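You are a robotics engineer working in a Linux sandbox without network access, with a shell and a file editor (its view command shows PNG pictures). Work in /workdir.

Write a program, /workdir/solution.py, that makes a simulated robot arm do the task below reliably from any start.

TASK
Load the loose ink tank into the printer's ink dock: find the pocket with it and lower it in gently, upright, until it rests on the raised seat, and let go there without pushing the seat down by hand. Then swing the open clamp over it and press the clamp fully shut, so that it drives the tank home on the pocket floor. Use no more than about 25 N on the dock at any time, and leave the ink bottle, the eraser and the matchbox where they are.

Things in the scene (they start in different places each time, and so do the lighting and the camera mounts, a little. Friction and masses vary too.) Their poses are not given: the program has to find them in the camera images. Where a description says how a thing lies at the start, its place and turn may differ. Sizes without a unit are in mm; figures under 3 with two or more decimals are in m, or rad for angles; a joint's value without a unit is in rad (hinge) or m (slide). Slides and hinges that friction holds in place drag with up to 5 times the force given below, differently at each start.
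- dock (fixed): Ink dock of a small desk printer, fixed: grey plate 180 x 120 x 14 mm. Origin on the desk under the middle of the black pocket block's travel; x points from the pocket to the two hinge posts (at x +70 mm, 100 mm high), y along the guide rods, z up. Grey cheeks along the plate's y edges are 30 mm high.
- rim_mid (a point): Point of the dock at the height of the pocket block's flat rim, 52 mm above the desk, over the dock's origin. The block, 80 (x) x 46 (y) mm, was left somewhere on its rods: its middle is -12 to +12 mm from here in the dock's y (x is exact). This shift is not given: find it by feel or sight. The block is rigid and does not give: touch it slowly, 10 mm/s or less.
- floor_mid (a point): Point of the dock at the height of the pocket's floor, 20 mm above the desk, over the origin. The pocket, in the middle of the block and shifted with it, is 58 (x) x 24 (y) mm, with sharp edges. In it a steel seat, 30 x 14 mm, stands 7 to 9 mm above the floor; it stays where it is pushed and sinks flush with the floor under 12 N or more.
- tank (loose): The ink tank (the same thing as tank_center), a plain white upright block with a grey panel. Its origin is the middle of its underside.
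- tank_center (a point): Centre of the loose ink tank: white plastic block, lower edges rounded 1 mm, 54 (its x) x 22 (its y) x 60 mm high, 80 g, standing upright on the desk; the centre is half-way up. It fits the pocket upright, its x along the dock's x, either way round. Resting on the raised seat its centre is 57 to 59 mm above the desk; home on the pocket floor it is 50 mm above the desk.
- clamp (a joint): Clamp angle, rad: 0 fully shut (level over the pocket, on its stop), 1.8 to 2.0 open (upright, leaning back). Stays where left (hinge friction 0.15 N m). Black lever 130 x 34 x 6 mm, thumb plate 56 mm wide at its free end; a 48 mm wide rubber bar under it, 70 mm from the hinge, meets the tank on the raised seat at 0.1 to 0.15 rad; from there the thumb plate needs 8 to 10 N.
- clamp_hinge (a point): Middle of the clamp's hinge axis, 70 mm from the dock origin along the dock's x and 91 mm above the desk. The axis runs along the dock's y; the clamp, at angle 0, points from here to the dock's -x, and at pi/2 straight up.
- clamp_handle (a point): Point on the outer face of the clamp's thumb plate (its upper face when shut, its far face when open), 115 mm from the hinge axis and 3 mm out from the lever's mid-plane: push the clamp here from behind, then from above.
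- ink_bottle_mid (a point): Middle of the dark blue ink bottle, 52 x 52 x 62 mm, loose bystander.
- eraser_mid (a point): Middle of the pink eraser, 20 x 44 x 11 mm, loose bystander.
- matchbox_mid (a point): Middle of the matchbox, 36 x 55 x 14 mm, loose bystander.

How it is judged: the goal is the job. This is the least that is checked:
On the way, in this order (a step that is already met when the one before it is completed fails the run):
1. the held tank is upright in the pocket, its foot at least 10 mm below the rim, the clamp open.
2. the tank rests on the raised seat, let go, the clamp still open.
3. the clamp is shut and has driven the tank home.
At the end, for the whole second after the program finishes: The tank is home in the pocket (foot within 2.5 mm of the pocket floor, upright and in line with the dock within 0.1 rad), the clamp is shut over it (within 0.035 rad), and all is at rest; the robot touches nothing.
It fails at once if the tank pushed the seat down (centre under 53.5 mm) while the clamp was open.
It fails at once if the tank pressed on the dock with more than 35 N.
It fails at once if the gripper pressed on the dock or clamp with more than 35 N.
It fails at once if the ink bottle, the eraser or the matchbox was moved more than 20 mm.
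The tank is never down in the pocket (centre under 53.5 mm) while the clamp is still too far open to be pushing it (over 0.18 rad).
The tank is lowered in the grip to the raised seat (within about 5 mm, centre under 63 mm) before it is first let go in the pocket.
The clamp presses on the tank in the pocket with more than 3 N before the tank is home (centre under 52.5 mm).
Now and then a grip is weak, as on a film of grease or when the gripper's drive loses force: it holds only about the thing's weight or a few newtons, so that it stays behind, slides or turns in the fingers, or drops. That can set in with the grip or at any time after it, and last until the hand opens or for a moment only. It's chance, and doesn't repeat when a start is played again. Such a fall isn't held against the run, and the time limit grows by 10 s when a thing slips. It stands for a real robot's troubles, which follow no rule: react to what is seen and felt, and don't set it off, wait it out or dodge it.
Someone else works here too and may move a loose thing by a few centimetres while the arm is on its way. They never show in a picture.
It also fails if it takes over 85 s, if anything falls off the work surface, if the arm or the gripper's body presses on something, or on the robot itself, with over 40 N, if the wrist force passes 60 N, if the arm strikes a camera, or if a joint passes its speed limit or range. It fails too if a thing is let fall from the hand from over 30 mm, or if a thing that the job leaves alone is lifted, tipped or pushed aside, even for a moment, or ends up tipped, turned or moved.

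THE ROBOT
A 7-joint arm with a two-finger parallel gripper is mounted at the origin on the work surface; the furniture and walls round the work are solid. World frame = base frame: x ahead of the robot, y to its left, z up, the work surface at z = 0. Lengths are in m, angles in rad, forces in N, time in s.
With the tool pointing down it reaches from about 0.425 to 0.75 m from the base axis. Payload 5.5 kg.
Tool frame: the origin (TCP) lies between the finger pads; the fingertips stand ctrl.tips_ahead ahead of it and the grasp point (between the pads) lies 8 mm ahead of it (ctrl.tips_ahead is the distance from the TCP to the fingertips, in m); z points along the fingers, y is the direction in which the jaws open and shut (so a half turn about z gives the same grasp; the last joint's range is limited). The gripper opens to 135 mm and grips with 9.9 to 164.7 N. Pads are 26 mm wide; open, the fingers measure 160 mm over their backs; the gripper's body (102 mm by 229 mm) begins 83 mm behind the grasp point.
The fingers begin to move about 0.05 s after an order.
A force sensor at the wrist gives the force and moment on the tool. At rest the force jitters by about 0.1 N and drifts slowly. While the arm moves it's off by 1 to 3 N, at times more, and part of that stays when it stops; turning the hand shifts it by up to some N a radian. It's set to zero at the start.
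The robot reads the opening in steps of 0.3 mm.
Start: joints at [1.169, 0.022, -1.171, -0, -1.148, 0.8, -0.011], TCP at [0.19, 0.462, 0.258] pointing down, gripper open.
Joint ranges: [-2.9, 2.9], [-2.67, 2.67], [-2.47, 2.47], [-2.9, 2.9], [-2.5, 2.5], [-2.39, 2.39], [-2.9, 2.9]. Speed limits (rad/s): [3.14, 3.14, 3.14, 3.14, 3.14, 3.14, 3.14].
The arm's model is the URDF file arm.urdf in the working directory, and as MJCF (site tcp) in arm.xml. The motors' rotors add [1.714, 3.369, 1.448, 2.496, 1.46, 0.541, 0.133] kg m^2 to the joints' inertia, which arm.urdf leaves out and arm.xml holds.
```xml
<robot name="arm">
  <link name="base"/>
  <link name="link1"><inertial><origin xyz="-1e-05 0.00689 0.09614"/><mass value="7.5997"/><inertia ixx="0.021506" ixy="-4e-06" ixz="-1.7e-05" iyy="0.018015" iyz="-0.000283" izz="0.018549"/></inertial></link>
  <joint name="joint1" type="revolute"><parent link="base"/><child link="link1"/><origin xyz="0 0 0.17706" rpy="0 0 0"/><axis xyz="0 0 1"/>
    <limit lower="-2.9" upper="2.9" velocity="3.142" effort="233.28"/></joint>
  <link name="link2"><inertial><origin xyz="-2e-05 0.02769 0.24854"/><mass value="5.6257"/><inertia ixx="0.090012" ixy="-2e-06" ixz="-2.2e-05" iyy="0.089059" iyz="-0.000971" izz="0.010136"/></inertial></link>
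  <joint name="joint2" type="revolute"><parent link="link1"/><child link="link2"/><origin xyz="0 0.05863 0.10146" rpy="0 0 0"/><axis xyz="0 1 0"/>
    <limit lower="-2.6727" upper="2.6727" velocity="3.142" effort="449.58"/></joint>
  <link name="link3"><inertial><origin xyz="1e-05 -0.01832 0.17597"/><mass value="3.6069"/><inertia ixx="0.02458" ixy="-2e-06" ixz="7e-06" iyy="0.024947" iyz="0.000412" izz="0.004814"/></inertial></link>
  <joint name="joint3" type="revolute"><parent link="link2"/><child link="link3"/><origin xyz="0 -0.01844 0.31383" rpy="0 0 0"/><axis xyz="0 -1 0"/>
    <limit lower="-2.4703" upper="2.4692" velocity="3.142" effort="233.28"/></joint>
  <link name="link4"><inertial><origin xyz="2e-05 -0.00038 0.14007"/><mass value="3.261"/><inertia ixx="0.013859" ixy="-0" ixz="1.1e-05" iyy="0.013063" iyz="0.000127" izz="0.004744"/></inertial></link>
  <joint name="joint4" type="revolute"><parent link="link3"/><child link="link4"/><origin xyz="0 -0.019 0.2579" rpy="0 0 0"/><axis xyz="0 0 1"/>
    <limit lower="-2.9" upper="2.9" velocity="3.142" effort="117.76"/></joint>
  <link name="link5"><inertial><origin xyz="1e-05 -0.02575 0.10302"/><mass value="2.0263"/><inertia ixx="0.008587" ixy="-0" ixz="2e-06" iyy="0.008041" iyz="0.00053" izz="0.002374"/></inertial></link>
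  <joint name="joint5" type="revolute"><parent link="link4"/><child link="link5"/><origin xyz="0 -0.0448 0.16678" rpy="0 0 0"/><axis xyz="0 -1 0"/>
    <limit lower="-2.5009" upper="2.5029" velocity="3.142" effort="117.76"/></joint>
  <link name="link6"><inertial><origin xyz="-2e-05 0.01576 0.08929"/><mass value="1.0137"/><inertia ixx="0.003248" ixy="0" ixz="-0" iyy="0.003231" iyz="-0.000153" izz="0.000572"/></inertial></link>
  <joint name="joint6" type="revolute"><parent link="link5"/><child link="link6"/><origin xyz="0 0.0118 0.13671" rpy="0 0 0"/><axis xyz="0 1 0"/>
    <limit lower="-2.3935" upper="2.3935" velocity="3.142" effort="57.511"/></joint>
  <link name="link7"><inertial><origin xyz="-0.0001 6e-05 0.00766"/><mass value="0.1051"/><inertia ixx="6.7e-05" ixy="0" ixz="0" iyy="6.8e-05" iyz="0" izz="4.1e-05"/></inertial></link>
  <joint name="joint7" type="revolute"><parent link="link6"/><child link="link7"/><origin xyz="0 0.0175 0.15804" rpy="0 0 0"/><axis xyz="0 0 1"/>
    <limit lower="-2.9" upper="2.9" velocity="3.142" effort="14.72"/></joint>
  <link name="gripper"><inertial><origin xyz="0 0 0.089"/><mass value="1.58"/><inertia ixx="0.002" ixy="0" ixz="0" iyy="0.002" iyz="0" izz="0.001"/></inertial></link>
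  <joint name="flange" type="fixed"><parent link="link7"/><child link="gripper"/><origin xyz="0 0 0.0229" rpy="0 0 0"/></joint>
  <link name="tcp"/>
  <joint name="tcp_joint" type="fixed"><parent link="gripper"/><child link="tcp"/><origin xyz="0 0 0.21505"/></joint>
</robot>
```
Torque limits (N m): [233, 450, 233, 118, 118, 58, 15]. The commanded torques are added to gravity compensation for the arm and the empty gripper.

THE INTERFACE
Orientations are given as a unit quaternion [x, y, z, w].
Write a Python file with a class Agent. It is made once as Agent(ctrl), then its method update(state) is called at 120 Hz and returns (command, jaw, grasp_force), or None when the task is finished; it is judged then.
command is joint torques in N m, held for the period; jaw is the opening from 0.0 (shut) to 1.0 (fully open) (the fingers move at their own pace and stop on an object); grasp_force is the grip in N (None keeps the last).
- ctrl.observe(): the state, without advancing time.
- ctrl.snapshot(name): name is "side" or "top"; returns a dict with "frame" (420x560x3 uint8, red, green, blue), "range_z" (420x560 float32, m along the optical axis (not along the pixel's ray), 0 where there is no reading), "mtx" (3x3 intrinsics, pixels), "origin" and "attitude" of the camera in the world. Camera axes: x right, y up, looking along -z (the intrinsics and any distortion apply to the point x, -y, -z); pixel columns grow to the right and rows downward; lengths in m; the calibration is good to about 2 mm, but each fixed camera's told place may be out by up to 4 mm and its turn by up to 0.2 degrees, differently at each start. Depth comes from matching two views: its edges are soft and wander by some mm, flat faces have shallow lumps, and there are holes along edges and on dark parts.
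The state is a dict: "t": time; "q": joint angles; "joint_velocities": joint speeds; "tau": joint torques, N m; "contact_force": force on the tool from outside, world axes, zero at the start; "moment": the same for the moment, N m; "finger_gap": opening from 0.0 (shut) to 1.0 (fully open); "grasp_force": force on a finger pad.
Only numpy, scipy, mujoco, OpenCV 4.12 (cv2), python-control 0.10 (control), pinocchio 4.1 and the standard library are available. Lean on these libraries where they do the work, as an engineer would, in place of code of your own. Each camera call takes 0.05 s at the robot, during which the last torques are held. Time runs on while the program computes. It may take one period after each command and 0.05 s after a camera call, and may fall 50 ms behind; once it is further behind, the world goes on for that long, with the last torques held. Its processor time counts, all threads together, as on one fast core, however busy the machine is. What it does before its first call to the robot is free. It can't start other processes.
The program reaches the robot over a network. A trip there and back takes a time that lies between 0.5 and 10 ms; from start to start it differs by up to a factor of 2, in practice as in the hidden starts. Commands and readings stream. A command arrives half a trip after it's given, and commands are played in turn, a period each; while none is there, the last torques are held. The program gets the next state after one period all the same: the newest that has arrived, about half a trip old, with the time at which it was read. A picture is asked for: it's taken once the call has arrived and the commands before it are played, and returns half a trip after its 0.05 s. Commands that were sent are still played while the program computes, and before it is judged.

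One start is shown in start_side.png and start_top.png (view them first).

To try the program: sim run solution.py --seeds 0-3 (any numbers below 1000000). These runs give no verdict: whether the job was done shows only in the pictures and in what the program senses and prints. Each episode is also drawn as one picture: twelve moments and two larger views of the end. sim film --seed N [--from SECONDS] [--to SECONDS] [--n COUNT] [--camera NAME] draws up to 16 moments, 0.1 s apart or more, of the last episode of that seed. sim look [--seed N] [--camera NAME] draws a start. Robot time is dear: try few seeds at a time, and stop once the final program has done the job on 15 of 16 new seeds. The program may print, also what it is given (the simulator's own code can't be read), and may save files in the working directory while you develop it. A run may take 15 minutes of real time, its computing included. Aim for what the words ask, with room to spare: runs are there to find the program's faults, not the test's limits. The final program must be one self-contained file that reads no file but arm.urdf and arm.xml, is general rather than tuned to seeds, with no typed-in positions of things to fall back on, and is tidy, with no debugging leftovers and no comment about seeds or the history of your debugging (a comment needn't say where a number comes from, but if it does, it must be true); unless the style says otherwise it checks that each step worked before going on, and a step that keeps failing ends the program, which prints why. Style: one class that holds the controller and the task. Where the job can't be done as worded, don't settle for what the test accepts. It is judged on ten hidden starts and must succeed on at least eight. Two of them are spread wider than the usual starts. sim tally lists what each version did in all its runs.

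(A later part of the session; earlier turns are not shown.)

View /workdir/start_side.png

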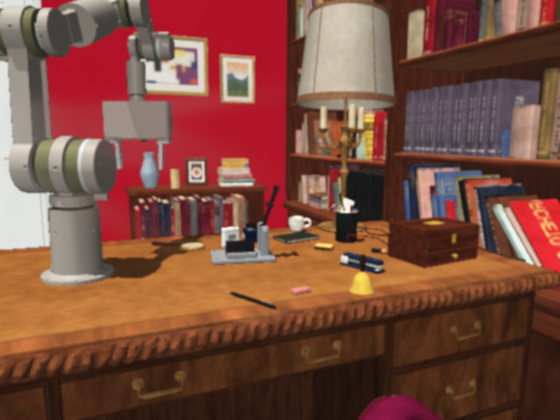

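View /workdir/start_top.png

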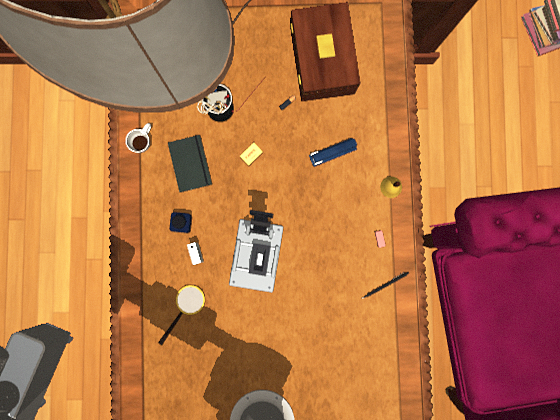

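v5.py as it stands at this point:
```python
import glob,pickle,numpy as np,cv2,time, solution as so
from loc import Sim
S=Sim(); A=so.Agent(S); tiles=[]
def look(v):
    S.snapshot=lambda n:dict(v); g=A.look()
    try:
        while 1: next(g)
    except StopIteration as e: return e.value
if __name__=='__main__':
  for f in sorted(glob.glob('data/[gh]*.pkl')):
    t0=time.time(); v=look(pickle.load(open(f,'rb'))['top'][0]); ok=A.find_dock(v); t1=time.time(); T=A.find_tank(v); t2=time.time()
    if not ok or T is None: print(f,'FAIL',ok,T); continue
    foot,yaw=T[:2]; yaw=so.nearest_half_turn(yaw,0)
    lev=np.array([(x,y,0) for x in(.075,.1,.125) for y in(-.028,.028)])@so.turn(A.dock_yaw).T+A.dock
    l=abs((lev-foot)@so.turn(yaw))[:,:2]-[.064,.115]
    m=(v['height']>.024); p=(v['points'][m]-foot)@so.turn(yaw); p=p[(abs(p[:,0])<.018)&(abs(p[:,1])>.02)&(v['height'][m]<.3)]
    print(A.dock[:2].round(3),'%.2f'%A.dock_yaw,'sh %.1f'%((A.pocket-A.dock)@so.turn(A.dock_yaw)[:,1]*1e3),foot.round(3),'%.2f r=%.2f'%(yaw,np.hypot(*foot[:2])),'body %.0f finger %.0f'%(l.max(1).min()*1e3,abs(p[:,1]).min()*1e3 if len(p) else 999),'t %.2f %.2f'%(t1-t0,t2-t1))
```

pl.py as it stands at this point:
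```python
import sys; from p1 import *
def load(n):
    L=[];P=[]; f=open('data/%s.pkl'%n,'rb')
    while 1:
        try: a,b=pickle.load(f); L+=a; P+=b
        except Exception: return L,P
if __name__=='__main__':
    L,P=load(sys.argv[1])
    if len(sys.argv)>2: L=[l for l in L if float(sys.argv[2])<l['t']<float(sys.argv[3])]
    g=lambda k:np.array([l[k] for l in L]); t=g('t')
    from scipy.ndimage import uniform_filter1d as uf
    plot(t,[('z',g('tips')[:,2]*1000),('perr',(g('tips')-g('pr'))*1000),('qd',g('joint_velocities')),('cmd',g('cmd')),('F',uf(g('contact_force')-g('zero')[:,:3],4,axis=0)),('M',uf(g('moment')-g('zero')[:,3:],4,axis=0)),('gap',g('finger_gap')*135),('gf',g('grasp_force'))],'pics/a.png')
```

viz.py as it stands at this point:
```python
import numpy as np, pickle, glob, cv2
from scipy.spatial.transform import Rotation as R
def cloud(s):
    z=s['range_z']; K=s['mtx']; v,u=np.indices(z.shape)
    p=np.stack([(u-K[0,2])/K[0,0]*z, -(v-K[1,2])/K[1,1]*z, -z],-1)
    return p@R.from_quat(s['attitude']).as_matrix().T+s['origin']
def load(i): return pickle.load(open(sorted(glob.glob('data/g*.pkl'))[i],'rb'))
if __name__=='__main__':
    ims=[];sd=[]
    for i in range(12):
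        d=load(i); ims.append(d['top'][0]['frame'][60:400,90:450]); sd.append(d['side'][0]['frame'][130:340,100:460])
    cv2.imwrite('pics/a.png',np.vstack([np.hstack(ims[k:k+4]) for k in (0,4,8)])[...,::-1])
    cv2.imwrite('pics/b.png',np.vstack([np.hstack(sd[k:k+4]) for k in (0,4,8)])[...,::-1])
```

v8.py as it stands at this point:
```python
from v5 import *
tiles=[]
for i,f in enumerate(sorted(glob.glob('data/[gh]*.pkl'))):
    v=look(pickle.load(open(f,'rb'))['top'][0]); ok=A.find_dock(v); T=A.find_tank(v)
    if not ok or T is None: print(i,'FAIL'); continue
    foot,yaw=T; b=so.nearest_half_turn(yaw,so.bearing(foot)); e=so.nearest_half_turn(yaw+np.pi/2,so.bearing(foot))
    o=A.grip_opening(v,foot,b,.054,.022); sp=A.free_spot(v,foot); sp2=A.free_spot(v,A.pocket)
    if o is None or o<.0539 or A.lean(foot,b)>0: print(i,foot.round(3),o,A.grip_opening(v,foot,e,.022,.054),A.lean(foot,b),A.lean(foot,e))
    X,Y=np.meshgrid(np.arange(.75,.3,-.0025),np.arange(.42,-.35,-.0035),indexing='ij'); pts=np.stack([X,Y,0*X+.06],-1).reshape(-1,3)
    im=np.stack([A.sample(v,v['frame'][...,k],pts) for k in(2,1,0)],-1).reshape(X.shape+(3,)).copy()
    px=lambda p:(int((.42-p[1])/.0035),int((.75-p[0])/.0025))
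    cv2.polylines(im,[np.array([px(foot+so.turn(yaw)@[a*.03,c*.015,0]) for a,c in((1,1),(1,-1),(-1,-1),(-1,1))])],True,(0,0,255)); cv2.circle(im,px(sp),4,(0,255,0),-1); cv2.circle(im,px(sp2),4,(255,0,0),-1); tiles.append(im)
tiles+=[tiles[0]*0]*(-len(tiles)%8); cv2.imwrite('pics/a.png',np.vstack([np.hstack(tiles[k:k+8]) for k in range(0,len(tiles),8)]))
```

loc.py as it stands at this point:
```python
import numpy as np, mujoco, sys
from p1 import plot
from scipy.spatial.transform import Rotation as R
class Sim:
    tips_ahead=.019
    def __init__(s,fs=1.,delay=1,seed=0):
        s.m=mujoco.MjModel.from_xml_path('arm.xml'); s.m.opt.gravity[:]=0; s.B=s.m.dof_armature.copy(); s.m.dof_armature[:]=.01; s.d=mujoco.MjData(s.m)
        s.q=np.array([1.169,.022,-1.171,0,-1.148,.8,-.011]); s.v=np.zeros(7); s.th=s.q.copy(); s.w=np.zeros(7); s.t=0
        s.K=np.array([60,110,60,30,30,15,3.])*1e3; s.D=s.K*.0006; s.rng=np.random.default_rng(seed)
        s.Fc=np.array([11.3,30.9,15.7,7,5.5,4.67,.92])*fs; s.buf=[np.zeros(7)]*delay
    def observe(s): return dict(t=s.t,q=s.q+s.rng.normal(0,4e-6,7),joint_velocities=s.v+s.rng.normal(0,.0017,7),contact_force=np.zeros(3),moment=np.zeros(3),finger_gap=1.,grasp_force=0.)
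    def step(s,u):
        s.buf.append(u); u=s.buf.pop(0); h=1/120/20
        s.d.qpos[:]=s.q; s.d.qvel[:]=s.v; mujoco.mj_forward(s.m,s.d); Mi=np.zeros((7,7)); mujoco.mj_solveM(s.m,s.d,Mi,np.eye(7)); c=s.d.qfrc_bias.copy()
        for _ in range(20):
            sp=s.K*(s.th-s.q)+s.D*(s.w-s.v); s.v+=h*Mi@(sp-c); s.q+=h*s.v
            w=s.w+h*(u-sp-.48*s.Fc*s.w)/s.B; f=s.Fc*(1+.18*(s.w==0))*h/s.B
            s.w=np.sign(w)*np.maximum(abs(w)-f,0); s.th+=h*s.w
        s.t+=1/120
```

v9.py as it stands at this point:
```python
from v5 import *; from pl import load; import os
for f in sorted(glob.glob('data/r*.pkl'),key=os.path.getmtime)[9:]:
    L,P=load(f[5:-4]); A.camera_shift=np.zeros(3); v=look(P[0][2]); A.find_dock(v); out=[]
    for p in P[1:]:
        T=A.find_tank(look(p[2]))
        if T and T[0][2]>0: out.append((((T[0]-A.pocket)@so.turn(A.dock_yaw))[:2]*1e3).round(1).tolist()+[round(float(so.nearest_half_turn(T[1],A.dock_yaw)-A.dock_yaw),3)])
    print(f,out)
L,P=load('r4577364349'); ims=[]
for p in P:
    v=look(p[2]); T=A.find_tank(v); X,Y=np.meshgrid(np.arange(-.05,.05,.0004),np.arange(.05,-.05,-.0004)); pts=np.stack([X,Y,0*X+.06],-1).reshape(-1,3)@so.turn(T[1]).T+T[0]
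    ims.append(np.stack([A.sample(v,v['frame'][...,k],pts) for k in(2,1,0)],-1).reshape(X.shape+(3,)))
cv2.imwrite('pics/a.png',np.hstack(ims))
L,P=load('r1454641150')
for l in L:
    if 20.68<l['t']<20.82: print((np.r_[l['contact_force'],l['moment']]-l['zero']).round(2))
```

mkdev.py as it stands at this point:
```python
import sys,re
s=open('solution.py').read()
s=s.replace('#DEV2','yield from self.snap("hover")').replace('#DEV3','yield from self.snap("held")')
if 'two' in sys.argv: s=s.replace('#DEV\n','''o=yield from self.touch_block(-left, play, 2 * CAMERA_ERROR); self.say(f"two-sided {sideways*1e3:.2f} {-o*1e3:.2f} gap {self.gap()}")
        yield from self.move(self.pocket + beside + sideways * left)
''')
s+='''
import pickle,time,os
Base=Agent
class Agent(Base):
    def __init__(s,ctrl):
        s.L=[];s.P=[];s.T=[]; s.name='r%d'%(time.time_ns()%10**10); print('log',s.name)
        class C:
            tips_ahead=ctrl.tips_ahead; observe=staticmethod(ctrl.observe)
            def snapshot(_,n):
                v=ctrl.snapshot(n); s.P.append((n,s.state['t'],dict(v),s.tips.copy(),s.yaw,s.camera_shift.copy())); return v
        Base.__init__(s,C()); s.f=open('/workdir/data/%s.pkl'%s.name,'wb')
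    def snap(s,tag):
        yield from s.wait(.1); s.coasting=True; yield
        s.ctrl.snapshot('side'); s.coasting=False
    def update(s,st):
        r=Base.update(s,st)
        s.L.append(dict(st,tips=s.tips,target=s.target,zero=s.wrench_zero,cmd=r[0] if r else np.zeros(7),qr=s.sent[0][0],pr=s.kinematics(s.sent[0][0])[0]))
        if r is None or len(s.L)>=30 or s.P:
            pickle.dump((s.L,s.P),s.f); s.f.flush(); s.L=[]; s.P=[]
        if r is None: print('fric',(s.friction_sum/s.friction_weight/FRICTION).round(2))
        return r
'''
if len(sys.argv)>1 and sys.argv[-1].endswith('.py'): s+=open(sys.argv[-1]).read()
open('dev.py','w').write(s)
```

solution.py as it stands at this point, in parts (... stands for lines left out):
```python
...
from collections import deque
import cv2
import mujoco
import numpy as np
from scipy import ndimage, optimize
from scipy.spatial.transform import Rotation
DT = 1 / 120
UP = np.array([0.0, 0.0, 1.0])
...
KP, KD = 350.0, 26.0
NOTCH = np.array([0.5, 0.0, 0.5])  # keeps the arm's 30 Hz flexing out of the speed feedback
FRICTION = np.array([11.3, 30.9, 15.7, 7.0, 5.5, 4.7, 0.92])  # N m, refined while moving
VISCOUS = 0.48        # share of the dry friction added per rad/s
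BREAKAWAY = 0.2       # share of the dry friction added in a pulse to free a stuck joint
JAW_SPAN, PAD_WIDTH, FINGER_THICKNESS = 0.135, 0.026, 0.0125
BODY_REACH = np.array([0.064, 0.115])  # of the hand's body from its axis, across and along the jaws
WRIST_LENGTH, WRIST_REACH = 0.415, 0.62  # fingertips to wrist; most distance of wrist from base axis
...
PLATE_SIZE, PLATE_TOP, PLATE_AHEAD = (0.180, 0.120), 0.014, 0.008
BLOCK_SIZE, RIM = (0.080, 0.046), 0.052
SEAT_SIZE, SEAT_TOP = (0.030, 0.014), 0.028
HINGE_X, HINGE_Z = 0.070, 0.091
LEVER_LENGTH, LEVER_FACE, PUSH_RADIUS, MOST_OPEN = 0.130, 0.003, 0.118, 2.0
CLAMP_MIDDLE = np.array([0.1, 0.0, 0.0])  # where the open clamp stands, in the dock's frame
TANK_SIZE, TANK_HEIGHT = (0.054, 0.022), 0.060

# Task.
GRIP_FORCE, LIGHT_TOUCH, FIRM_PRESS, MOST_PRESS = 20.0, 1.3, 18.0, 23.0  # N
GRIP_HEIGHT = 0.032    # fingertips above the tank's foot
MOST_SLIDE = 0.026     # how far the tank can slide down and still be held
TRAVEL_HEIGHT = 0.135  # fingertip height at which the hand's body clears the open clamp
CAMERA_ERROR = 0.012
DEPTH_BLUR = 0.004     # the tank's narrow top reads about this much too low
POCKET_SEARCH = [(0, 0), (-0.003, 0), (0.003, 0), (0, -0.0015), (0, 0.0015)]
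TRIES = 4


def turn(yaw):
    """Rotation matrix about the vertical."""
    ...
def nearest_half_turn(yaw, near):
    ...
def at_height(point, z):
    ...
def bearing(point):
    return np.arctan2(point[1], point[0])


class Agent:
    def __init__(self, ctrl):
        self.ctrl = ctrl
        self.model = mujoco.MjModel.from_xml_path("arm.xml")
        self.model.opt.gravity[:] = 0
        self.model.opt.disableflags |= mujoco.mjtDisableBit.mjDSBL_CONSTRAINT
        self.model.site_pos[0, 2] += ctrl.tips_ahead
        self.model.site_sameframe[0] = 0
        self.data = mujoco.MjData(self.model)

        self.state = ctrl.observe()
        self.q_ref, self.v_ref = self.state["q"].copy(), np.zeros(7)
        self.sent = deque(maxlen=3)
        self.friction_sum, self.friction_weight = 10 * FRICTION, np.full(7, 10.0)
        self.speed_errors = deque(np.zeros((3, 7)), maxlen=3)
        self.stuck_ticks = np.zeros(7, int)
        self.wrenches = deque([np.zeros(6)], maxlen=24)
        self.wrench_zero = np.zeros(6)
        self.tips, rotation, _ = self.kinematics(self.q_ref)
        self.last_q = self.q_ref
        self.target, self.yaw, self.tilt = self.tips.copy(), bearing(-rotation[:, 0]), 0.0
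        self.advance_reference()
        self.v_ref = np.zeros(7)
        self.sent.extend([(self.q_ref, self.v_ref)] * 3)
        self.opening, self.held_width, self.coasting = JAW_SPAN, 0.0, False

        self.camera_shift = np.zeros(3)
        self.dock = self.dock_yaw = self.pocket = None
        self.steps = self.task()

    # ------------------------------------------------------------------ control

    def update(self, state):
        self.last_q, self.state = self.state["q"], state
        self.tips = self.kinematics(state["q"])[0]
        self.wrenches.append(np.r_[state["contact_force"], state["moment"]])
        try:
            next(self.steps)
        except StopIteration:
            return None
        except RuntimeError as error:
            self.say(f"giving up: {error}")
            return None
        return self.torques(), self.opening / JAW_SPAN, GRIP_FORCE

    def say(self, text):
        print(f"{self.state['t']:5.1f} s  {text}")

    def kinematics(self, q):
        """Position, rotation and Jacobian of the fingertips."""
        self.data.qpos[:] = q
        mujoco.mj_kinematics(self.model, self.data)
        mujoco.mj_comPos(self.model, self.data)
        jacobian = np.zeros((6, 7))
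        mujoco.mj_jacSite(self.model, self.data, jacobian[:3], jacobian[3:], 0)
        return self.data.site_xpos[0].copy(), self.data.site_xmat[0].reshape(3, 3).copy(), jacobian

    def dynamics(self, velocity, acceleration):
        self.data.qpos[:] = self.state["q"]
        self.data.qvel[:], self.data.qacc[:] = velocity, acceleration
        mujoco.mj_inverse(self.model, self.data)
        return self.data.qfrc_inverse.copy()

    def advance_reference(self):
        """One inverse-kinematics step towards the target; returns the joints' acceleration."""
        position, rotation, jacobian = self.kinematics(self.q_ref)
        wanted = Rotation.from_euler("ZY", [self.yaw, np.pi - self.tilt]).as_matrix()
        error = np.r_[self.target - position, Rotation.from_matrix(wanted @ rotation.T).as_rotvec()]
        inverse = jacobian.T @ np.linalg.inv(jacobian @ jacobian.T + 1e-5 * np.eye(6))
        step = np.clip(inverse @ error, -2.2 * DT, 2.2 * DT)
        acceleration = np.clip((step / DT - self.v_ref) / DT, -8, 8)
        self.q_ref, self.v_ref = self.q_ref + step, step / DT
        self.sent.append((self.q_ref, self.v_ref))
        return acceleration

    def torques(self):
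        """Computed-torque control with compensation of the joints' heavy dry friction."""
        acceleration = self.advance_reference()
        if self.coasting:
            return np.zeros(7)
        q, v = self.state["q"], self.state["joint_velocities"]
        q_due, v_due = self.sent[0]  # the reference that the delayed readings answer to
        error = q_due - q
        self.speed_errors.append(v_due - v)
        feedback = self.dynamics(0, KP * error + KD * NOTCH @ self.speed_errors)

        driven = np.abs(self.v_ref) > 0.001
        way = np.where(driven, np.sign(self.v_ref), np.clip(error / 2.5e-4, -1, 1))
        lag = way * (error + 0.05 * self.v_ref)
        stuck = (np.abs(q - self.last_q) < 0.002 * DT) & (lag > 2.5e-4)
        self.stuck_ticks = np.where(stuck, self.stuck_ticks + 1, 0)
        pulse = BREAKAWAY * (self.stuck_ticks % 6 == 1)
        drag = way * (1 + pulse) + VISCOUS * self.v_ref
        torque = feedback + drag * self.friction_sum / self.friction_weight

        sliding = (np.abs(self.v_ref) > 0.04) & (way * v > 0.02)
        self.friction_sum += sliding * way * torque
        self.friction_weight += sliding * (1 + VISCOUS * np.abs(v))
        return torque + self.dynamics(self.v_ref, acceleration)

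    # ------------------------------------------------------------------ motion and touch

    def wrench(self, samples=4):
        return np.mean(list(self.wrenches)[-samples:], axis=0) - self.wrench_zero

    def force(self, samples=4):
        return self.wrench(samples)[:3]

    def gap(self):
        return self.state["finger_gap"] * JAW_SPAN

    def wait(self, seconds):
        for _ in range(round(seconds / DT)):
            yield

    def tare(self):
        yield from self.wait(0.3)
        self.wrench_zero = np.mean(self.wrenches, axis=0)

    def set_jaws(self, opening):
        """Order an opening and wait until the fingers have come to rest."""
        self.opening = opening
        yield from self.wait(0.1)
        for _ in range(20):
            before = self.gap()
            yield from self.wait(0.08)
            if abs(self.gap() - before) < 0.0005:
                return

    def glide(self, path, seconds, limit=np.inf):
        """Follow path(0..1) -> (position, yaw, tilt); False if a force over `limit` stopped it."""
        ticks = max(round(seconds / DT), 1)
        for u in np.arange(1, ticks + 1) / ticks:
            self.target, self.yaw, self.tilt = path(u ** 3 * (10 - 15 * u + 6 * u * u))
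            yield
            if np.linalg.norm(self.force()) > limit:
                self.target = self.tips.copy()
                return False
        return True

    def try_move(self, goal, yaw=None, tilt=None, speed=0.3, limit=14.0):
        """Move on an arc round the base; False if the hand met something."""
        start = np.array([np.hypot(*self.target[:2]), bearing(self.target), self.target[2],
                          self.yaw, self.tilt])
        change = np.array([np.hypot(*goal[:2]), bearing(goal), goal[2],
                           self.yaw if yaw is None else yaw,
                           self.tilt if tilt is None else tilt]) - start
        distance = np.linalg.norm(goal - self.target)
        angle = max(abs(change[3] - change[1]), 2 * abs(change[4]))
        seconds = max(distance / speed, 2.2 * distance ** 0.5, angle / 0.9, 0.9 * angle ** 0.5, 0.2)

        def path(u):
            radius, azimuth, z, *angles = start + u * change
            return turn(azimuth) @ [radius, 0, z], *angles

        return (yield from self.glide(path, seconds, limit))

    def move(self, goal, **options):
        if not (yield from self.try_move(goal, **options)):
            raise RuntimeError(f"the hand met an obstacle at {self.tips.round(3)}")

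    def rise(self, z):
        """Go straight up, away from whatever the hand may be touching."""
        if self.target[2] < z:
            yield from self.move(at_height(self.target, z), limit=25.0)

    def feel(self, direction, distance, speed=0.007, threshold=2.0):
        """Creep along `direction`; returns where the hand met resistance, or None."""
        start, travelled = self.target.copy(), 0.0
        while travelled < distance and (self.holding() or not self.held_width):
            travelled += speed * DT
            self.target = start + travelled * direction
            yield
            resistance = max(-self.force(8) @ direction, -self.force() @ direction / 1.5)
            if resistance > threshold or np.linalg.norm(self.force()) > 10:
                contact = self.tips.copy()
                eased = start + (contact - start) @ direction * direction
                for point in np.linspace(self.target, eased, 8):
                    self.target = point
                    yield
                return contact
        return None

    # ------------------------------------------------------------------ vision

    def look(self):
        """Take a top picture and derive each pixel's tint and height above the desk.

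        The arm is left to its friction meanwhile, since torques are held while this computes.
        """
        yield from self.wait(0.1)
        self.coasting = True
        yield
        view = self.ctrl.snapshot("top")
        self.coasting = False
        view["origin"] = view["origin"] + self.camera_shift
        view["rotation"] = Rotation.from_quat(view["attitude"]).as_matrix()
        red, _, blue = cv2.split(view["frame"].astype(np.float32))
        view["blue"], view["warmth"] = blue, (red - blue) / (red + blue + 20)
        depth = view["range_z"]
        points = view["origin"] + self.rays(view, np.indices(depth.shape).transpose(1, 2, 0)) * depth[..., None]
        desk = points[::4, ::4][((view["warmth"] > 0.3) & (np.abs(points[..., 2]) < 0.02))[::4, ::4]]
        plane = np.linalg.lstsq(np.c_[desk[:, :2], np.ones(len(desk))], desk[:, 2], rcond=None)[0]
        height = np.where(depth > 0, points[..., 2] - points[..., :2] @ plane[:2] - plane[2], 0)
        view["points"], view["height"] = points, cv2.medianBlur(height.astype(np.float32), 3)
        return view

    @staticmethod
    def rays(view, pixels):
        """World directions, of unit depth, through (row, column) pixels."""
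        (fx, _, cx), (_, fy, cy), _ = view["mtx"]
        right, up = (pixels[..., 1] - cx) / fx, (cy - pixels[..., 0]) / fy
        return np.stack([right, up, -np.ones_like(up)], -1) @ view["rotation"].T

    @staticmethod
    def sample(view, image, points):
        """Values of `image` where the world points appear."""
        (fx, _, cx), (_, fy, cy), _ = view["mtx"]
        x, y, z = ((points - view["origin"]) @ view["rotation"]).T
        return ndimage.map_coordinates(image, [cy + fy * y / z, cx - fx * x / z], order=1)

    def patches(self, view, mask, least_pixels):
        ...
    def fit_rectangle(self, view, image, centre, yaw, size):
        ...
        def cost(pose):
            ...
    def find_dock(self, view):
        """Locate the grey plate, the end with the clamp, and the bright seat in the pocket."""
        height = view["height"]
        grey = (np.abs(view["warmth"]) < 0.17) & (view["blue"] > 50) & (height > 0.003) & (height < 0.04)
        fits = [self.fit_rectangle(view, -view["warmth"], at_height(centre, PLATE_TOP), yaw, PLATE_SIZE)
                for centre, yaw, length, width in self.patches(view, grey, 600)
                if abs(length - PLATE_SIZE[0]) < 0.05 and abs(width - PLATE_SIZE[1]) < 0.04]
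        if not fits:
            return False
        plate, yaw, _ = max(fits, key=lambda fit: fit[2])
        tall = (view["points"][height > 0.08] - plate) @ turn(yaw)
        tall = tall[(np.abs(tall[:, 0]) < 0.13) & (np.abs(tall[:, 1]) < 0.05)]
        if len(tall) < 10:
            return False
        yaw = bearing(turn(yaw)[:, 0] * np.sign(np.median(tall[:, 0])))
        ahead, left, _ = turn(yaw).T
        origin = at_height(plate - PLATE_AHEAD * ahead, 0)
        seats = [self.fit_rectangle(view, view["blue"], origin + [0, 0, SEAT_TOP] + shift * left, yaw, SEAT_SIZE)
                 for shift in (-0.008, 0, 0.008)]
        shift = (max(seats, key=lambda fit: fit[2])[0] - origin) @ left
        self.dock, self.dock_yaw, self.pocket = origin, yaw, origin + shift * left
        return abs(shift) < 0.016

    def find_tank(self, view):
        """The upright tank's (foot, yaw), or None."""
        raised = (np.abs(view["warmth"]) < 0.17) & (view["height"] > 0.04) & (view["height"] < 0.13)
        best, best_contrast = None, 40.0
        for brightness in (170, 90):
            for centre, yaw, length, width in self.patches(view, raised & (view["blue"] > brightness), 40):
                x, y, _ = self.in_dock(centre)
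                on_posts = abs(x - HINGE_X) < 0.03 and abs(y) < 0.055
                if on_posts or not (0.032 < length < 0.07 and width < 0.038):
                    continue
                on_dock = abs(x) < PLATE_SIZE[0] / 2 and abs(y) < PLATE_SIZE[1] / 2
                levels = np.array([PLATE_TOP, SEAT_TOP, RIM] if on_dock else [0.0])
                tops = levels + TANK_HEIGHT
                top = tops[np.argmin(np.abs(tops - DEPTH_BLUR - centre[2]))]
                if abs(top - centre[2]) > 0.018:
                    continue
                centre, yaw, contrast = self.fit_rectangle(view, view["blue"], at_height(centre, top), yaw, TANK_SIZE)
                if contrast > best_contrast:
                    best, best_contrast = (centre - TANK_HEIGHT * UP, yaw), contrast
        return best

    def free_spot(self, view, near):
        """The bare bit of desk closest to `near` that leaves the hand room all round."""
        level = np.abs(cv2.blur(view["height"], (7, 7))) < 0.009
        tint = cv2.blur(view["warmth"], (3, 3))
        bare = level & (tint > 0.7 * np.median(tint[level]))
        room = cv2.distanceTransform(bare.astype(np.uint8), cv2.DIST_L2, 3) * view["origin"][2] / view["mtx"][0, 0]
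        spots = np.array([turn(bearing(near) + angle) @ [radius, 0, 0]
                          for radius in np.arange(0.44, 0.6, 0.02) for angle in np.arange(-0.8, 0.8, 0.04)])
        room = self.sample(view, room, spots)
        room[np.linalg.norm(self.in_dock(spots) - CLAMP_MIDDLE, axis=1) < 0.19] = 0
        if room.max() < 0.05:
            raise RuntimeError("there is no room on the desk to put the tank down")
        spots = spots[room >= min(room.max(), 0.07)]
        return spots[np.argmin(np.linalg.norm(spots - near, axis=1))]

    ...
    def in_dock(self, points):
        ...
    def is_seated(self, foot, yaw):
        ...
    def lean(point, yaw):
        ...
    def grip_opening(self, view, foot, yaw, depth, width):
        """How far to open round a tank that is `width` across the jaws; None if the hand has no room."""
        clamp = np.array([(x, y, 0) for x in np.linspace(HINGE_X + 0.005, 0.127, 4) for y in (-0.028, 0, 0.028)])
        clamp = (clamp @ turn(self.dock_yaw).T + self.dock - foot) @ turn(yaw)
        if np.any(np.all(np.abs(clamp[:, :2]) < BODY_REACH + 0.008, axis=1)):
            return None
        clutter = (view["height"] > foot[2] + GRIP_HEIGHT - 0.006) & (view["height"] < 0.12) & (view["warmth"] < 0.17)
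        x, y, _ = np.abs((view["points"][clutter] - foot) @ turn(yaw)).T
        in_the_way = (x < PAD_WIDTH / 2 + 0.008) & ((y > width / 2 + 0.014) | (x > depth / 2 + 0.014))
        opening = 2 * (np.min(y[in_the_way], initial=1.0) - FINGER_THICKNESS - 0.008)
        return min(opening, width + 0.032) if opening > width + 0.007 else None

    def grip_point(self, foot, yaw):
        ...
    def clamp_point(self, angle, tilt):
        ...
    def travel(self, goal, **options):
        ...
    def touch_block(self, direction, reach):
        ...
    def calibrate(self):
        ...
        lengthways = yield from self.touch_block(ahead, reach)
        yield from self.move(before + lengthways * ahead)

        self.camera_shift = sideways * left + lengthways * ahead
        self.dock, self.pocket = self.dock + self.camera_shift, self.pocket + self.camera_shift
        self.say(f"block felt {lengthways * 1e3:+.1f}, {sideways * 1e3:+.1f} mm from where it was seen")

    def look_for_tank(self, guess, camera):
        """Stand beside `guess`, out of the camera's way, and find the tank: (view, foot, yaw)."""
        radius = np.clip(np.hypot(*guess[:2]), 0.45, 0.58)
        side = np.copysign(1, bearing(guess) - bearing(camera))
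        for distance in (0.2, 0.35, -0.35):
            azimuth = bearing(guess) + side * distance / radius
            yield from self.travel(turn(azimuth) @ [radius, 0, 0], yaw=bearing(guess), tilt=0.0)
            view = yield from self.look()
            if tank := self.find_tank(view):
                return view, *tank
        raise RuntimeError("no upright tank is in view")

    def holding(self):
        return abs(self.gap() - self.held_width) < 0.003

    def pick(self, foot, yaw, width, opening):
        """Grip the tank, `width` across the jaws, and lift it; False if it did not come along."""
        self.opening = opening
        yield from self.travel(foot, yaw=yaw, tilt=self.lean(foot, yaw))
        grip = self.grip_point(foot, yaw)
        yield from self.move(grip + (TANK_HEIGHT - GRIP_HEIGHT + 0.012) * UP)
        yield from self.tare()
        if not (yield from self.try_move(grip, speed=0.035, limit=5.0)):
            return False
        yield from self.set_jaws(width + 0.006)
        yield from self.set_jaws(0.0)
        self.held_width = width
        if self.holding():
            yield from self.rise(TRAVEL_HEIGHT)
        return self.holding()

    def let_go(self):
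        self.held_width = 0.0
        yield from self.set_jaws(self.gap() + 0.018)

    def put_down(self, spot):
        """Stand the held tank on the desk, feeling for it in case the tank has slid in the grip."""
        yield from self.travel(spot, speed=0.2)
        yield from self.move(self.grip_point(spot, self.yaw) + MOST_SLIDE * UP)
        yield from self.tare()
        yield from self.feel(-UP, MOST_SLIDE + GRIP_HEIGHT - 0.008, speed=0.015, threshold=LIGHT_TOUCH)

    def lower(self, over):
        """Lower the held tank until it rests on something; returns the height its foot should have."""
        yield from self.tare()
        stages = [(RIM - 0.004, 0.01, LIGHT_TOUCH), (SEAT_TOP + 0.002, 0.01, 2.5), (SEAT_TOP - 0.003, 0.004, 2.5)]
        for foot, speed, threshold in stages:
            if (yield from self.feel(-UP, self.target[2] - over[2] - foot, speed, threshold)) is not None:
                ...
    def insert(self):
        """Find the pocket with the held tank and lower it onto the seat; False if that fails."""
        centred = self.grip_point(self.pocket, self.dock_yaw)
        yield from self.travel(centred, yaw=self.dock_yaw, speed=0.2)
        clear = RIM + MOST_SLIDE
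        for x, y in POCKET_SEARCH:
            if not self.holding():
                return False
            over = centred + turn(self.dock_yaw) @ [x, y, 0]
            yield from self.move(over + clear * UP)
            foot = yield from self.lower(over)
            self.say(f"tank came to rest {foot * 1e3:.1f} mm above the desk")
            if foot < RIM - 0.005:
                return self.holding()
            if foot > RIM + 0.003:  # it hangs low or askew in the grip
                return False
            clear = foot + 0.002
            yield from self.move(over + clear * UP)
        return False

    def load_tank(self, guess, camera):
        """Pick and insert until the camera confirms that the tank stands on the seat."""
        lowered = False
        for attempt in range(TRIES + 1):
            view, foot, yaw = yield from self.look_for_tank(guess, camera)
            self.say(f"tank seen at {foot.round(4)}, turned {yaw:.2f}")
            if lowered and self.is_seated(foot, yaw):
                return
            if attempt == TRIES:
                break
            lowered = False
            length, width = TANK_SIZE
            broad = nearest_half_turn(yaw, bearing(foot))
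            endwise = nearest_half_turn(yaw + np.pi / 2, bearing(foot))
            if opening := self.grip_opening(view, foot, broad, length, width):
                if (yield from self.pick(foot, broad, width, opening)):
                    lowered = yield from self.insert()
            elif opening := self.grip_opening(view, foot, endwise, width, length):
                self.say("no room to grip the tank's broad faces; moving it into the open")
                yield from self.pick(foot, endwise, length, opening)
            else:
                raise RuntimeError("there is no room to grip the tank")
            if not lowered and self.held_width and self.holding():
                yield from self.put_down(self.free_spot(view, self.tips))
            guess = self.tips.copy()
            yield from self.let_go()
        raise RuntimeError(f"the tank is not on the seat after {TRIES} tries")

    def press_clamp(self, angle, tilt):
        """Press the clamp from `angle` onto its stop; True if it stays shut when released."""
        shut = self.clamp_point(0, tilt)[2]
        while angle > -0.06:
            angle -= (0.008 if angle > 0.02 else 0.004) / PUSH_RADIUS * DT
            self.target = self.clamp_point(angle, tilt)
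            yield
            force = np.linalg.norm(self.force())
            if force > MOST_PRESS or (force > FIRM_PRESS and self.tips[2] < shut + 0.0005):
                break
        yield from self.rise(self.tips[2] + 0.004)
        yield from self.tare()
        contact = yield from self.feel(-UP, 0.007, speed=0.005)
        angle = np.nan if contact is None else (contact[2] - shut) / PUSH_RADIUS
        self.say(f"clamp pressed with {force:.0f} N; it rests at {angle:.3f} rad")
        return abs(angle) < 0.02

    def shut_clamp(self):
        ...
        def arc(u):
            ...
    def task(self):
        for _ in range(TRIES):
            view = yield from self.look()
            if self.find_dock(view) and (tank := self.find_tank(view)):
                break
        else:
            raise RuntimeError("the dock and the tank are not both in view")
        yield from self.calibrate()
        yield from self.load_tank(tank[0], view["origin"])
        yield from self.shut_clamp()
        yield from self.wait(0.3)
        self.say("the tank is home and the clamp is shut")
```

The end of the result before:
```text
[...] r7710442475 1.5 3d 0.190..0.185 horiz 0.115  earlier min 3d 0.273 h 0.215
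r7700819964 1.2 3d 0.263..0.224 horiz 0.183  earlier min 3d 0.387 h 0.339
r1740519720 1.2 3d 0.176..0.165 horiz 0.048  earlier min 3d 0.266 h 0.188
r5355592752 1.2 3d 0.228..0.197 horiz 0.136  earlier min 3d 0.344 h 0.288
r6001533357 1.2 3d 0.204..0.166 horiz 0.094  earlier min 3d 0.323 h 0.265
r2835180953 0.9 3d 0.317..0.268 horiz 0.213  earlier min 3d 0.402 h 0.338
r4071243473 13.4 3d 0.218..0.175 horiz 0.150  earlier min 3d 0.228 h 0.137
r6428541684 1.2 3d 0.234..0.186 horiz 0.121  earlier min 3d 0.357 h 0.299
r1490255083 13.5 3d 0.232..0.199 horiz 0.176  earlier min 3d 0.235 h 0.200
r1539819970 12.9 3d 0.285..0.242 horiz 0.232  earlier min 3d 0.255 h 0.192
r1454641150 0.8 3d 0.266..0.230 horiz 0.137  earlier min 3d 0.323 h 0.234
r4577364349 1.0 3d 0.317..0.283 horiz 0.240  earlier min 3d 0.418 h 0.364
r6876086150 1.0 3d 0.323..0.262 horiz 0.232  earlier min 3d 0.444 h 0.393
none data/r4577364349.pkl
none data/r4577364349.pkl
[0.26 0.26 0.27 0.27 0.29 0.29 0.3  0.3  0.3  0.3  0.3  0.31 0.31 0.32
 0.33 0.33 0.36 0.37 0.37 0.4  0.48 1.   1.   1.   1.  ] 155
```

```bash
cd /workdir; cat > v11.py <<'E'
from v5 import *; from pl import load; from viz import cloud
G=[pickle.load(open(f,'rb')) for f in sorted(glob.glob('data/g*.pkl'))]
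def sig(s,foot):
    P=cloud(s)-foot; f=s['frame'].astype('f4'); w=(f[...,0]-f[...,2])/(f[...,0]+f[...,2]+20)
    m=(np.hypot(P[...,0],P[...,1])<.065)&(P[...,2]>.015)&(P[...,2]<.05)&(abs(w)<.17)&(f[...,2]>70)
    return m.sum(),(np.median(P[m],0)[:2]*1e3).round(1),(np.mean(P[m],0)[:2]*1e3).round(1)
for n in 'r7689105335 r7629442128 r7506999433 r7673775562 r7985496024 r3146920457 r4470134975 r6172050785'.split():
    L,P=load(n); h=[p for p in P if p[0]=='side'][0]; g=min(G,key=lambda g:np.linalg.norm(g['side'][0]['origin']-h[2]['origin'])); foot=so.at_height(h[3],0)
    print(n); [print('  ',*sig(s,foot)) for s in g['side'][:2]+[h[2]]]
E
python v11.py
```

```text
r7689105335
   171 [-2.9 -5.6] [-1.6 -2.8]
   158 [-3.8 -8.8] [-2.5 -5.3]
   151 [-4.7 -7.1] [-2.6 -4.9]
r7629442128
   65 [ 16.6 -13.7] [ 16.1 -17.4]
   70 [ 16.  -12.4] [ 14.1 -16.8]
   64 [ 17.5 -12.3] [ 16.4 -12. ]
r7506999433
   141 [-21.9   3. ] [-21.6   4.6]
   139 [-22.3   2.2] [-21.1   3.4]
   133 [ -4.2 -10.4] [-3.4 -7.5]
r7673775562
   151 [ 12.9 -30. ] [ 11.7 -25. ]
   148 [ 12.9 -27.3] [ 11.6 -22.3]
   139 [ 0.8 -6. ] [-0.7 -2.6]
r7985496024
   92 [ -5.5 -19.2] [ -3.9 -15.3]
   96 [ -7.4 -14.7] [ -6.1 -11.3]
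   84 [ -8.  -13.4] [-6.  -8.6]
r3146920457
   126 [-7.2 -8.7] [-5.4 -7. ]
   124 [-7.6 -8. ] [-5.  -7.4]
   126 [-8.3 -9.3] [-6.4 -7.1]
r4470134975
   139 [-4.3 -9.6] [-1.3 -7.9]
   133 [-5.9 -7.3] [-3.4 -7.5]
   148 [-4.4 -8.9] [-2.4 -8.4]
r6172050785
   130 [-4.7 -8.8] [-5.1 -6.3]
   139 [-4.7 -7.3] [-3.3 -4.2]
   143 [-7.8 -8.4] [-6.9 -5.2]
```

```bash
cd /workdir; python - <<'E'
s=open('solution.py').read()
def rep(a,b):
    global s
    assert s.count(a)==1,(a,s.count(a)); s=s.replace(a,b)
a=s.index("    def look(self):"); b=s.index("    @staticmethod\n    def rays")
s=s[:a]+'''    def photograph(self, camera):
        """Take a picture and derive each pixel's tint and world point.

        Torques are held while pictures are taken and read, so the arm is left to its friction.
        """
        yield from self.wait(0.1)
        self.coasting = True
        yield
        view = self.ctrl.snapshot(camera)
        self.coasting = False
        view["rotation"] = Rotation.from_quat(view["attitude"]).as_matrix()
        red, _, blue = cv2.split(view["frame"].astype(np.float32))
        view["blue"], view["warmth"] = blue, (red - blue) / (red + blue + 20)
        view["grey"] = np.abs(view["warmth"]) < GREY_TINT
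        if camera == "top":
            view["origin"] = view["origin"] + self.camera_shift
        pixels = np.indices(blue.shape).transpose(1, 2, 0)
        view["points"] = view["origin"] + self.rays(view, pixels) * view["range_z"][..., None]
        return view

    def look(self):
        """A top picture, with each pixel's height above the desk as the picture shows it."""
        view = yield from self.photograph("top")
        points = view["points"]
        desk = points[(view["warmth"] > GREY_TINT) & (np.abs(points[..., 2]) < 0.02)][::15]
        plane = np.linalg.lstsq(np.c_[desk[:, :2], np.ones(len(desk))], desk[:, 2], rcond=None)[0]
        height = (points[..., 2] - points[..., :2] @ plane[:2] - plane[2]) * (view["range_z"] > 0)
        view["height"] = cv2.medianBlur(height.astype(np.float32), 3)
        return view

    def glance(self, foot):
        """Middle of what the side camera sees of a tank near `foot`; `foot` if it is hidden."""
        view = yield from self.photograph("side")
        points = view["points"][view["grey"] & (view["blue"] > 70)] - foot
        points = points[(np.hypot(*points[:, :2].T) < 0.065) & (points[:, 2] > 0.015) & (points[:, 2] < 0.05)]
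        return foot[:2] + (points[:, :2].mean(axis=0) if len(points) > 20 else 0)

'''+s[b:]
rep('grey = (np.abs(view["warmth"]) < 0.17) & (view["blue"] > 50)','grey = view["grey"] & (view["blue"] > 50)')
rep('raised = (np.abs(view["warmth"]) < 0.17) & (view','raised = view["grey"] & (view')
rep('''        clutter = (view["height"] > foot[2] + GRIP_HEIGHT - 0.006) & (view["height"] < 0.12) & (view["warmth"] < 0.17)
''','''        clutter = (view["height"] > foot[2] + GRIP_HEIGHT - 0.006) & (view["height"] < 0.12)
        clutter &= view["warmth"] < GREY_TINT  # depth edges smear onto the wooden desk
''')
rep('"""The upright tank\'s (foot, yaw), or None."""','"""The standing tank\'s (foot, yaw), or None."""')
rep('''    def free_spot(self''','''    def is_upright(self, view, foot, yaw):
        """Only the tank's top face has a dark dot."""
        strip = [(x, y, TANK_HEIGHT) for x in np.linspace(-0.021, 0.021, 43) for y in np.linspace(-0.004, 0.004, 9)]
        brightness = self.sample(view, view["blue"], foot + strip @ turn(yaw).T)
        return brightness.min() < 0.8 * np.median(brightness)

    def free_spot(self''')
rep("DEPTH_BLUR = 0.004 ","GREY_TINT = 0.17       # most red-against-blue tint of a white or grey face\nDEPTH_BLUR = 0.004 ")
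rep('''    def look_for_tank(self, guess, camera):
        """Stand beside `guess`, out of the camera's way, and find the tank: (view, foot, yaw)."""
''','''    def look_for_tank(self, camera):
        """Stand beside the tank's last known place, out of the camera's way: (view, foot, yaw)."""
        guess = self.tank_place
''')
rep("for distance in (0.2, 0.35, -0.35):","for distance in (0.22, 0.35, -0.35):")
rep('''                return view, *tank
        raise RuntimeError("no upright tank is in view")''','''                self.tank_place = tank[0]
                return view, *tank
        raise RuntimeError("the tank is out of sight or has fallen over")''')
rep('''        return abs(self.gap() - self.held_width) < 0.003''','''        return self.held_width is not None and abs(self.gap() - self.held_width) < 0.003''')
rep("self.opening, self.held_width, self.coasting = JAW_SPAN, 0.0, False","self.opening, self.held_width, self.coasting = JAW_SPAN, None, False")
rep("(self.holding() or not self.held_width)","(self.held_width is None or self.holding())")
rep("self.dock = self.dock_yaw = self.pocket = None","self.dock = self.dock_yaw = self.pocket = self.tank_place = None")
rep('''        try:
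            next(self.steps)''','''        if self.holding():
            self.tank_place = self.tips
        try:
            next(self.steps)''')
a=s.index("    def pick(self"); b=s.index("    def put_down")
s=s[:a]+'''    def pick(self, foot, yaw, width, opening):
        """Grip the tank, `width` across the jaws, and lift it; False if it did not come along."""
        seen = yield from self.glance(foot)
        self.opening = opening
        yield from self.travel(foot, yaw=yaw, tilt=self.lean(foot, yaw))
        grip = self.grip_point(foot, yaw)
        yield from self.move(grip + (TANK_HEIGHT - GRIP_HEIGHT + 0.012) * UP)
        if np.linalg.norm((yield from self.glance(foot)) - seen) > 0.01:
            self.say("the tank has been moved")
            return False
        yield from self.tare()
        if not (yield from self.try_move(grip, speed=0.035, limit=5.0)):
            self.say("the fingers met something on the way down")
            return False
        yield from self.set_jaws(width + 0.006)
        yield from self.set_jaws(0.0)
        self.held_width = width
        if self.holding():
            yield from self.rise(TRAVEL_HEIGHT)
        return self.holding()

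    def let_go(self):
        if not self.holding():
            self.say("the tank is not in the grip")
        self.held_width = None
        yield from self.set_jaws(self.gap() + 0.014)

'''+s[b:]
a=s.index("        for x, y in POCKET_SEARCH:"); b=s.index("    def press_clamp")
s=s[:a]+'''        for x, y in POCKET_SEARCH:
            over = centred + turn(self.dock_yaw) @ [x, y, 0]
            if not (self.holding() and (yield from self.try_move(over + clear * UP))):
                return False
            foot = yield from self.lower(over)
            if not self.holding():
                return False
            self.say(f"tank lowered to {foot * 1e3:.1f} mm above the desk")
            if foot < RIM - 0.005:
                return True
            if foot > RIM + 0.003:  # it hangs low or askew in the grip
                return False
            clear = foot + 0.002
            yield from self.move(over + clear * UP)
        return False

    def try_loading(self, view, foot, yaw):
        """Pick the tank up once; True if it was let go on the seat, else it is left where it can be."""
        length, width = TANK_SIZE
        broad = nearest_half_turn(yaw, bearing(foot))
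        endwise = nearest_half_turn(yaw + np.pi / 2, bearing(foot))
        lowered = False
        if opening := self.grip_opening(view, foot, broad, length, width):
            if (yield from self.pick(foot, broad, width, opening)):
                lowered = yield from self.insert()
        elif opening := self.grip_opening(view, foot, endwise, width, length):
            self.say("no room to grip the tank's broad faces; moving it into the open")
            yield from self.pick(foot, endwise, length, opening)
        else:
            raise RuntimeError("there is no room to grip the tank")
        if self.holding() and not lowered:
            yield from self.put_down(self.free_spot(view, self.tips))
        if self.held_width is not None:
            yield from self.let_go()
        return lowered

    def load_tank(self, camera):
        """Pick and insert until the camera confirms that the tank stands on the seat."""
        view, foot, yaw = yield from self.look_for_tank(camera)
        for _ in range(TRIES):
            lowered = yield from self.try_loading(view, foot, yaw)
            view, foot, yaw = yield from self.look_for_tank(camera)
            if lowered and self.is_seated(foot, yaw):
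                self.say("the tank is seen standing in the pocket")
                return
            if not self.is_upright(view, foot, yaw):
                raise RuntimeError("the tank has fallen over")
        raise RuntimeError(f"the tank is not on the seat after {TRIES} tries")

'''+s[b:]
rep('''        yield from self.calibrate()
        yield from self.load_tank(tank[0], view["origin"])''','''        self.tank_place = tank[0]
        yield from self.calibrate()
        yield from self.load_tank(view["origin"])''')
rep("TRIES = 4","TRIES = 5")
rep('''    def wrench(self, samples=4):
        return np.mean(list(self.wrenches)[-samples:], axis=0) - self.wrench_zero

    def force(self, samples=4):
        return self.wrench(samples)[:3]
''','''    def force(self, samples=4):
        return np.mean(list(self.forces)[-samples:], axis=0) - self.force_zero
''')
rep('''self.wrenches = deque([np.zeros(6)], maxlen=24)
        self.wrench_zero = np.zeros(6)''','''self.forces, self.force_zero = deque(maxlen=24), np.zeros(3)''')
rep('self.wrenches.append(np.r_[state["contact_force"], state["moment"]])','self.forces.append(state["contact_force"])')
rep("self.wrench_zero = np.mean(self.wrenches, axis=0)","self.force_zero = np.mean(self.forces, axis=0)")
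open('solution.py','w').write(s)
E
sed -i 's/zero=s.wrench_zero/zero=np.r_[s.force_zero,0,0,0]/' mkdev.py
python v8.py
python - <<'E'
from pl import load; import glob,numpy as np, solution as so, mujoco
from loc import Sim
Q=np.vstack([[l['q'] for l in load(f[5:-4])[0]] for f in glob.glob('data/r*.pkl')]); print(Q.min(0).round(2),Q.max(0).round(2))
def reach(A,p,yaw,tilt):
    g=A.try_move(np.array(p,float),yaw=yaw,tilt=tilt); A.forces.append(np.zeros(3)); vm=0
    for _ in g: A.advance_reference(); vm=max(vm,abs(A.v_ref).max())
    e=np.linalg.norm(A.kinematics(A.q_ref)[0]-p); X=A.data.xpos; up=np.linspace(X[2],X[3],20); hand=np.linspace(X[6],p,20)
    print(np.round(p,2),yaw,round(tilt,2),A.q_ref.round(2),'v %.1f err %.4f gap %.3f'%(vm,e,np.linalg.norm(up[:,None]-hand,axis=2).min()))
for d,dy,t,ty in (((.39,-.1),.45,(.68,.3),-.5),((.40,0),-.45,(.7,.2),1.1),((.66,-.05),.45,(.33,.25),-.6),((.62,-.28),.45,(.3,.35),2.)):
    A=so.Agent(Sim()); A.dock=np.r_[d,0]; A.dock_yaw=dy; t=np.r_[t,0]; l=A.lean(t,ty); print()
    reach(A,A.dock+so.turn(dy)@[-.065,0,.044],dy,0); reach(A,t+[0,0,.135],ty,l); reach(A,t+[0,0,.035],ty,l); reach(A,A.dock+[0,0,.06],dy,l)
    l=A.lean(A.clamp_point(2.08,0),dy); reach(A,so.at_height(A.clamp_point(2.08,l),.241),dy,l); reach(A,A.clamp_point(0,l),dy,l)
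E
```

```text
9 [0.65  0.043 0.   ] None 0.086 0.09000000000000001 0.30000000000000004
11 [0.578 0.28  0.   ] 0.054 0.086 0.09000000000000001 0.09000000000000001
29 [0.609 0.031 0.   ] None 0.086 0.0 0.0
36 [0.639 0.321 0.   ] 0.054 0.086 0.39 0.36000000000000004
37 [0.671 0.081 0.   ] 0.054 0.086 0.15000000000000002 0.24000000000000002
38 [0.615 0.08  0.   ] 0.054 0.086 0.030000000000000002 0.030000000000000002
42 [0.569 0.264 0.   ] 0.054 0.086 0.030000000000000002 0.060000000000000005
43 [0.635 0.261 0.   ] 0.054 0.086 0.18000000000000002 0.27
[-0.92 -0.56 -1.99 -0.32 -1.32  0.17 -2.04] [ 1.17  0.4  -0.79  0.16 -0.83  1.    1.65]

[ 0.33 -0.13  0.04] 0.45 0 [-0.39 -0.38 -1.91 -0.   -1.26  0.36 -0.84] v 1.4 err 0.0000 gap 0.361
[0.68 0.3  0.14] -0.5 0.45 [ 0.69  0.42 -1.1  -0.42 -0.83  0.63  1.2 ] v 2.2 err 0.0000 gap 0.531
[0.68 0.3  0.04] -0.5 0.45 [ 0.69  0.47 -1.23 -0.43 -0.79  0.5   1.28] v 0.4 err 0.0000 gap 0.534
[ 0.39 -0.1   0.06] 0.45 0.45 [-0.79 -0.97 -2.45  0.43 -0.55  0.96 -1.24] v 2.2 err 0.0000 gap 0.307
[ 0.52 -0.04  0.24] 0.45 0.0 [-0.08 -0.07 -1.42  0.   -0.43  1.36 -0.53] v 1.8 err 0.0000 gap 0.528
[ 0.36 -0.12  0.09] 0.45 0.0 [-0.33 -0.57 -2.07 -0.   -0.55  1.09 -0.78] v 1.1 err 0.0000 gap 0.381

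[0.34 0.03 0.04] -0.45 0 [ 0.07 -0.42 -1.94 -0.   -1.28  0.35  0.52] v 1.2 err 0.0000 gap 0.348
[0.7  0.2  0.14] 1.1 0.45 [-0.01  0.32 -1.18  0.4  -0.87  0.57 -1.13] v 2.2 err 0.0000 gap 0.524
[0.7  0.2  0.04] 1.1 0.45 [-0.01  0.38 -1.32  0.42 -0.82  0.44 -1.21] v 0.4 err 0.0000 gap 0.528
[0.4  0.   0.06] -0.45 0.45 [ 0.44 -1.04 -2.44 -0.35 -0.89  0.57  0.88] v 2.2 err 0.0000 gap 0.309
[ 0.53 -0.06  0.24] -0.45 0.0 [-0.13  0.01 -1.29 -0.   -0.67  1.18  0.32] v 2.0 err 0.0000 gap 0.537
[0.37 0.02 0.09] -0.45 0.0 [ 0.03 -0.52 -1.98  0.   -0.83  0.85  0.48] v 1.2 err 0.0000 gap 0.374

[ 0.6  -0.08  0.04] 0.45 0 [-0.14  0.33 -1.25 -0.   -0.94  0.62 -0.59] v 1.0 err 0.0000 gap 0.519
[0.33 0.25 0.14] -0.6 0.0 [ 0.63 -0.23 -1.6   0.   -1.24  0.53  1.23] v 1.7 err 0.0000 gap 0.418
[0.33 0.25 0.04] -0.6 0.0 [ 0.63 -0.2  -1.79  0.   -1.17  0.38  1.23] v 0.5 err 0.0000 gap 0.419
[ 0.66 -0.05  0.06] 0.45 0.0 [-0.08  0.48 -1.04 -0.   -0.88  0.74 -0.53] v 1.7 err 0.0000 gap 0.525
[0.8  0.02 0.24] 0.45 0.45 [-0.14  0.36 -0.94  0.25 -0.8   0.66 -0.57] v 0.4 err 0.0000 gap 0.531
[ 0.63 -0.07  0.1 ] 0.45 0.45 [-0.39 -0.05 -1.64  0.35 -0.96  0.3  -0.9 ] v 1.2 err 0.0000 gap 0.494

[ 0.56 -0.31  0.04] 0.45 0 [-0.51  0.43 -1.14 -0.   -0.9   0.67 -0.96] v 1.1 err 0.0000 gap 0.523
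[0.3  0.35 0.14] 2.0 0.0 [ 0.85 -0.1  -1.5   0.   -1.17  0.57 -1.15] v 1.1 err 0.0000 gap 0.465
[0.3  0.35 0.04] 2.0 0.0 [ 0.85 -0.06 -1.67  0.   -1.11  0.42 -1.15] v 0.5 err 0.0000 gap 0.465
[ 0.62 -0.28  0.06] 0.45 0.0 [-0.43  0.54 -0.98 -0.   -0.85  0.77 -0.88] v 1.0 err 0.0000 gap 0.527
[ 0.76 -0.21  0.24] 0.45 0.45 [-0.52  0.45 -0.84  0.37 -0.8   0.78 -0.91] v 0.6 err 0.0000 gap 0.530
[ 0.59 -0.3   0.1 ] 0.45 0.45 [-0.82  0.19 -1.39  0.43 -0.94  0.49 -1.3 ] v 1.0 err 0.0000 gap 0.518
```

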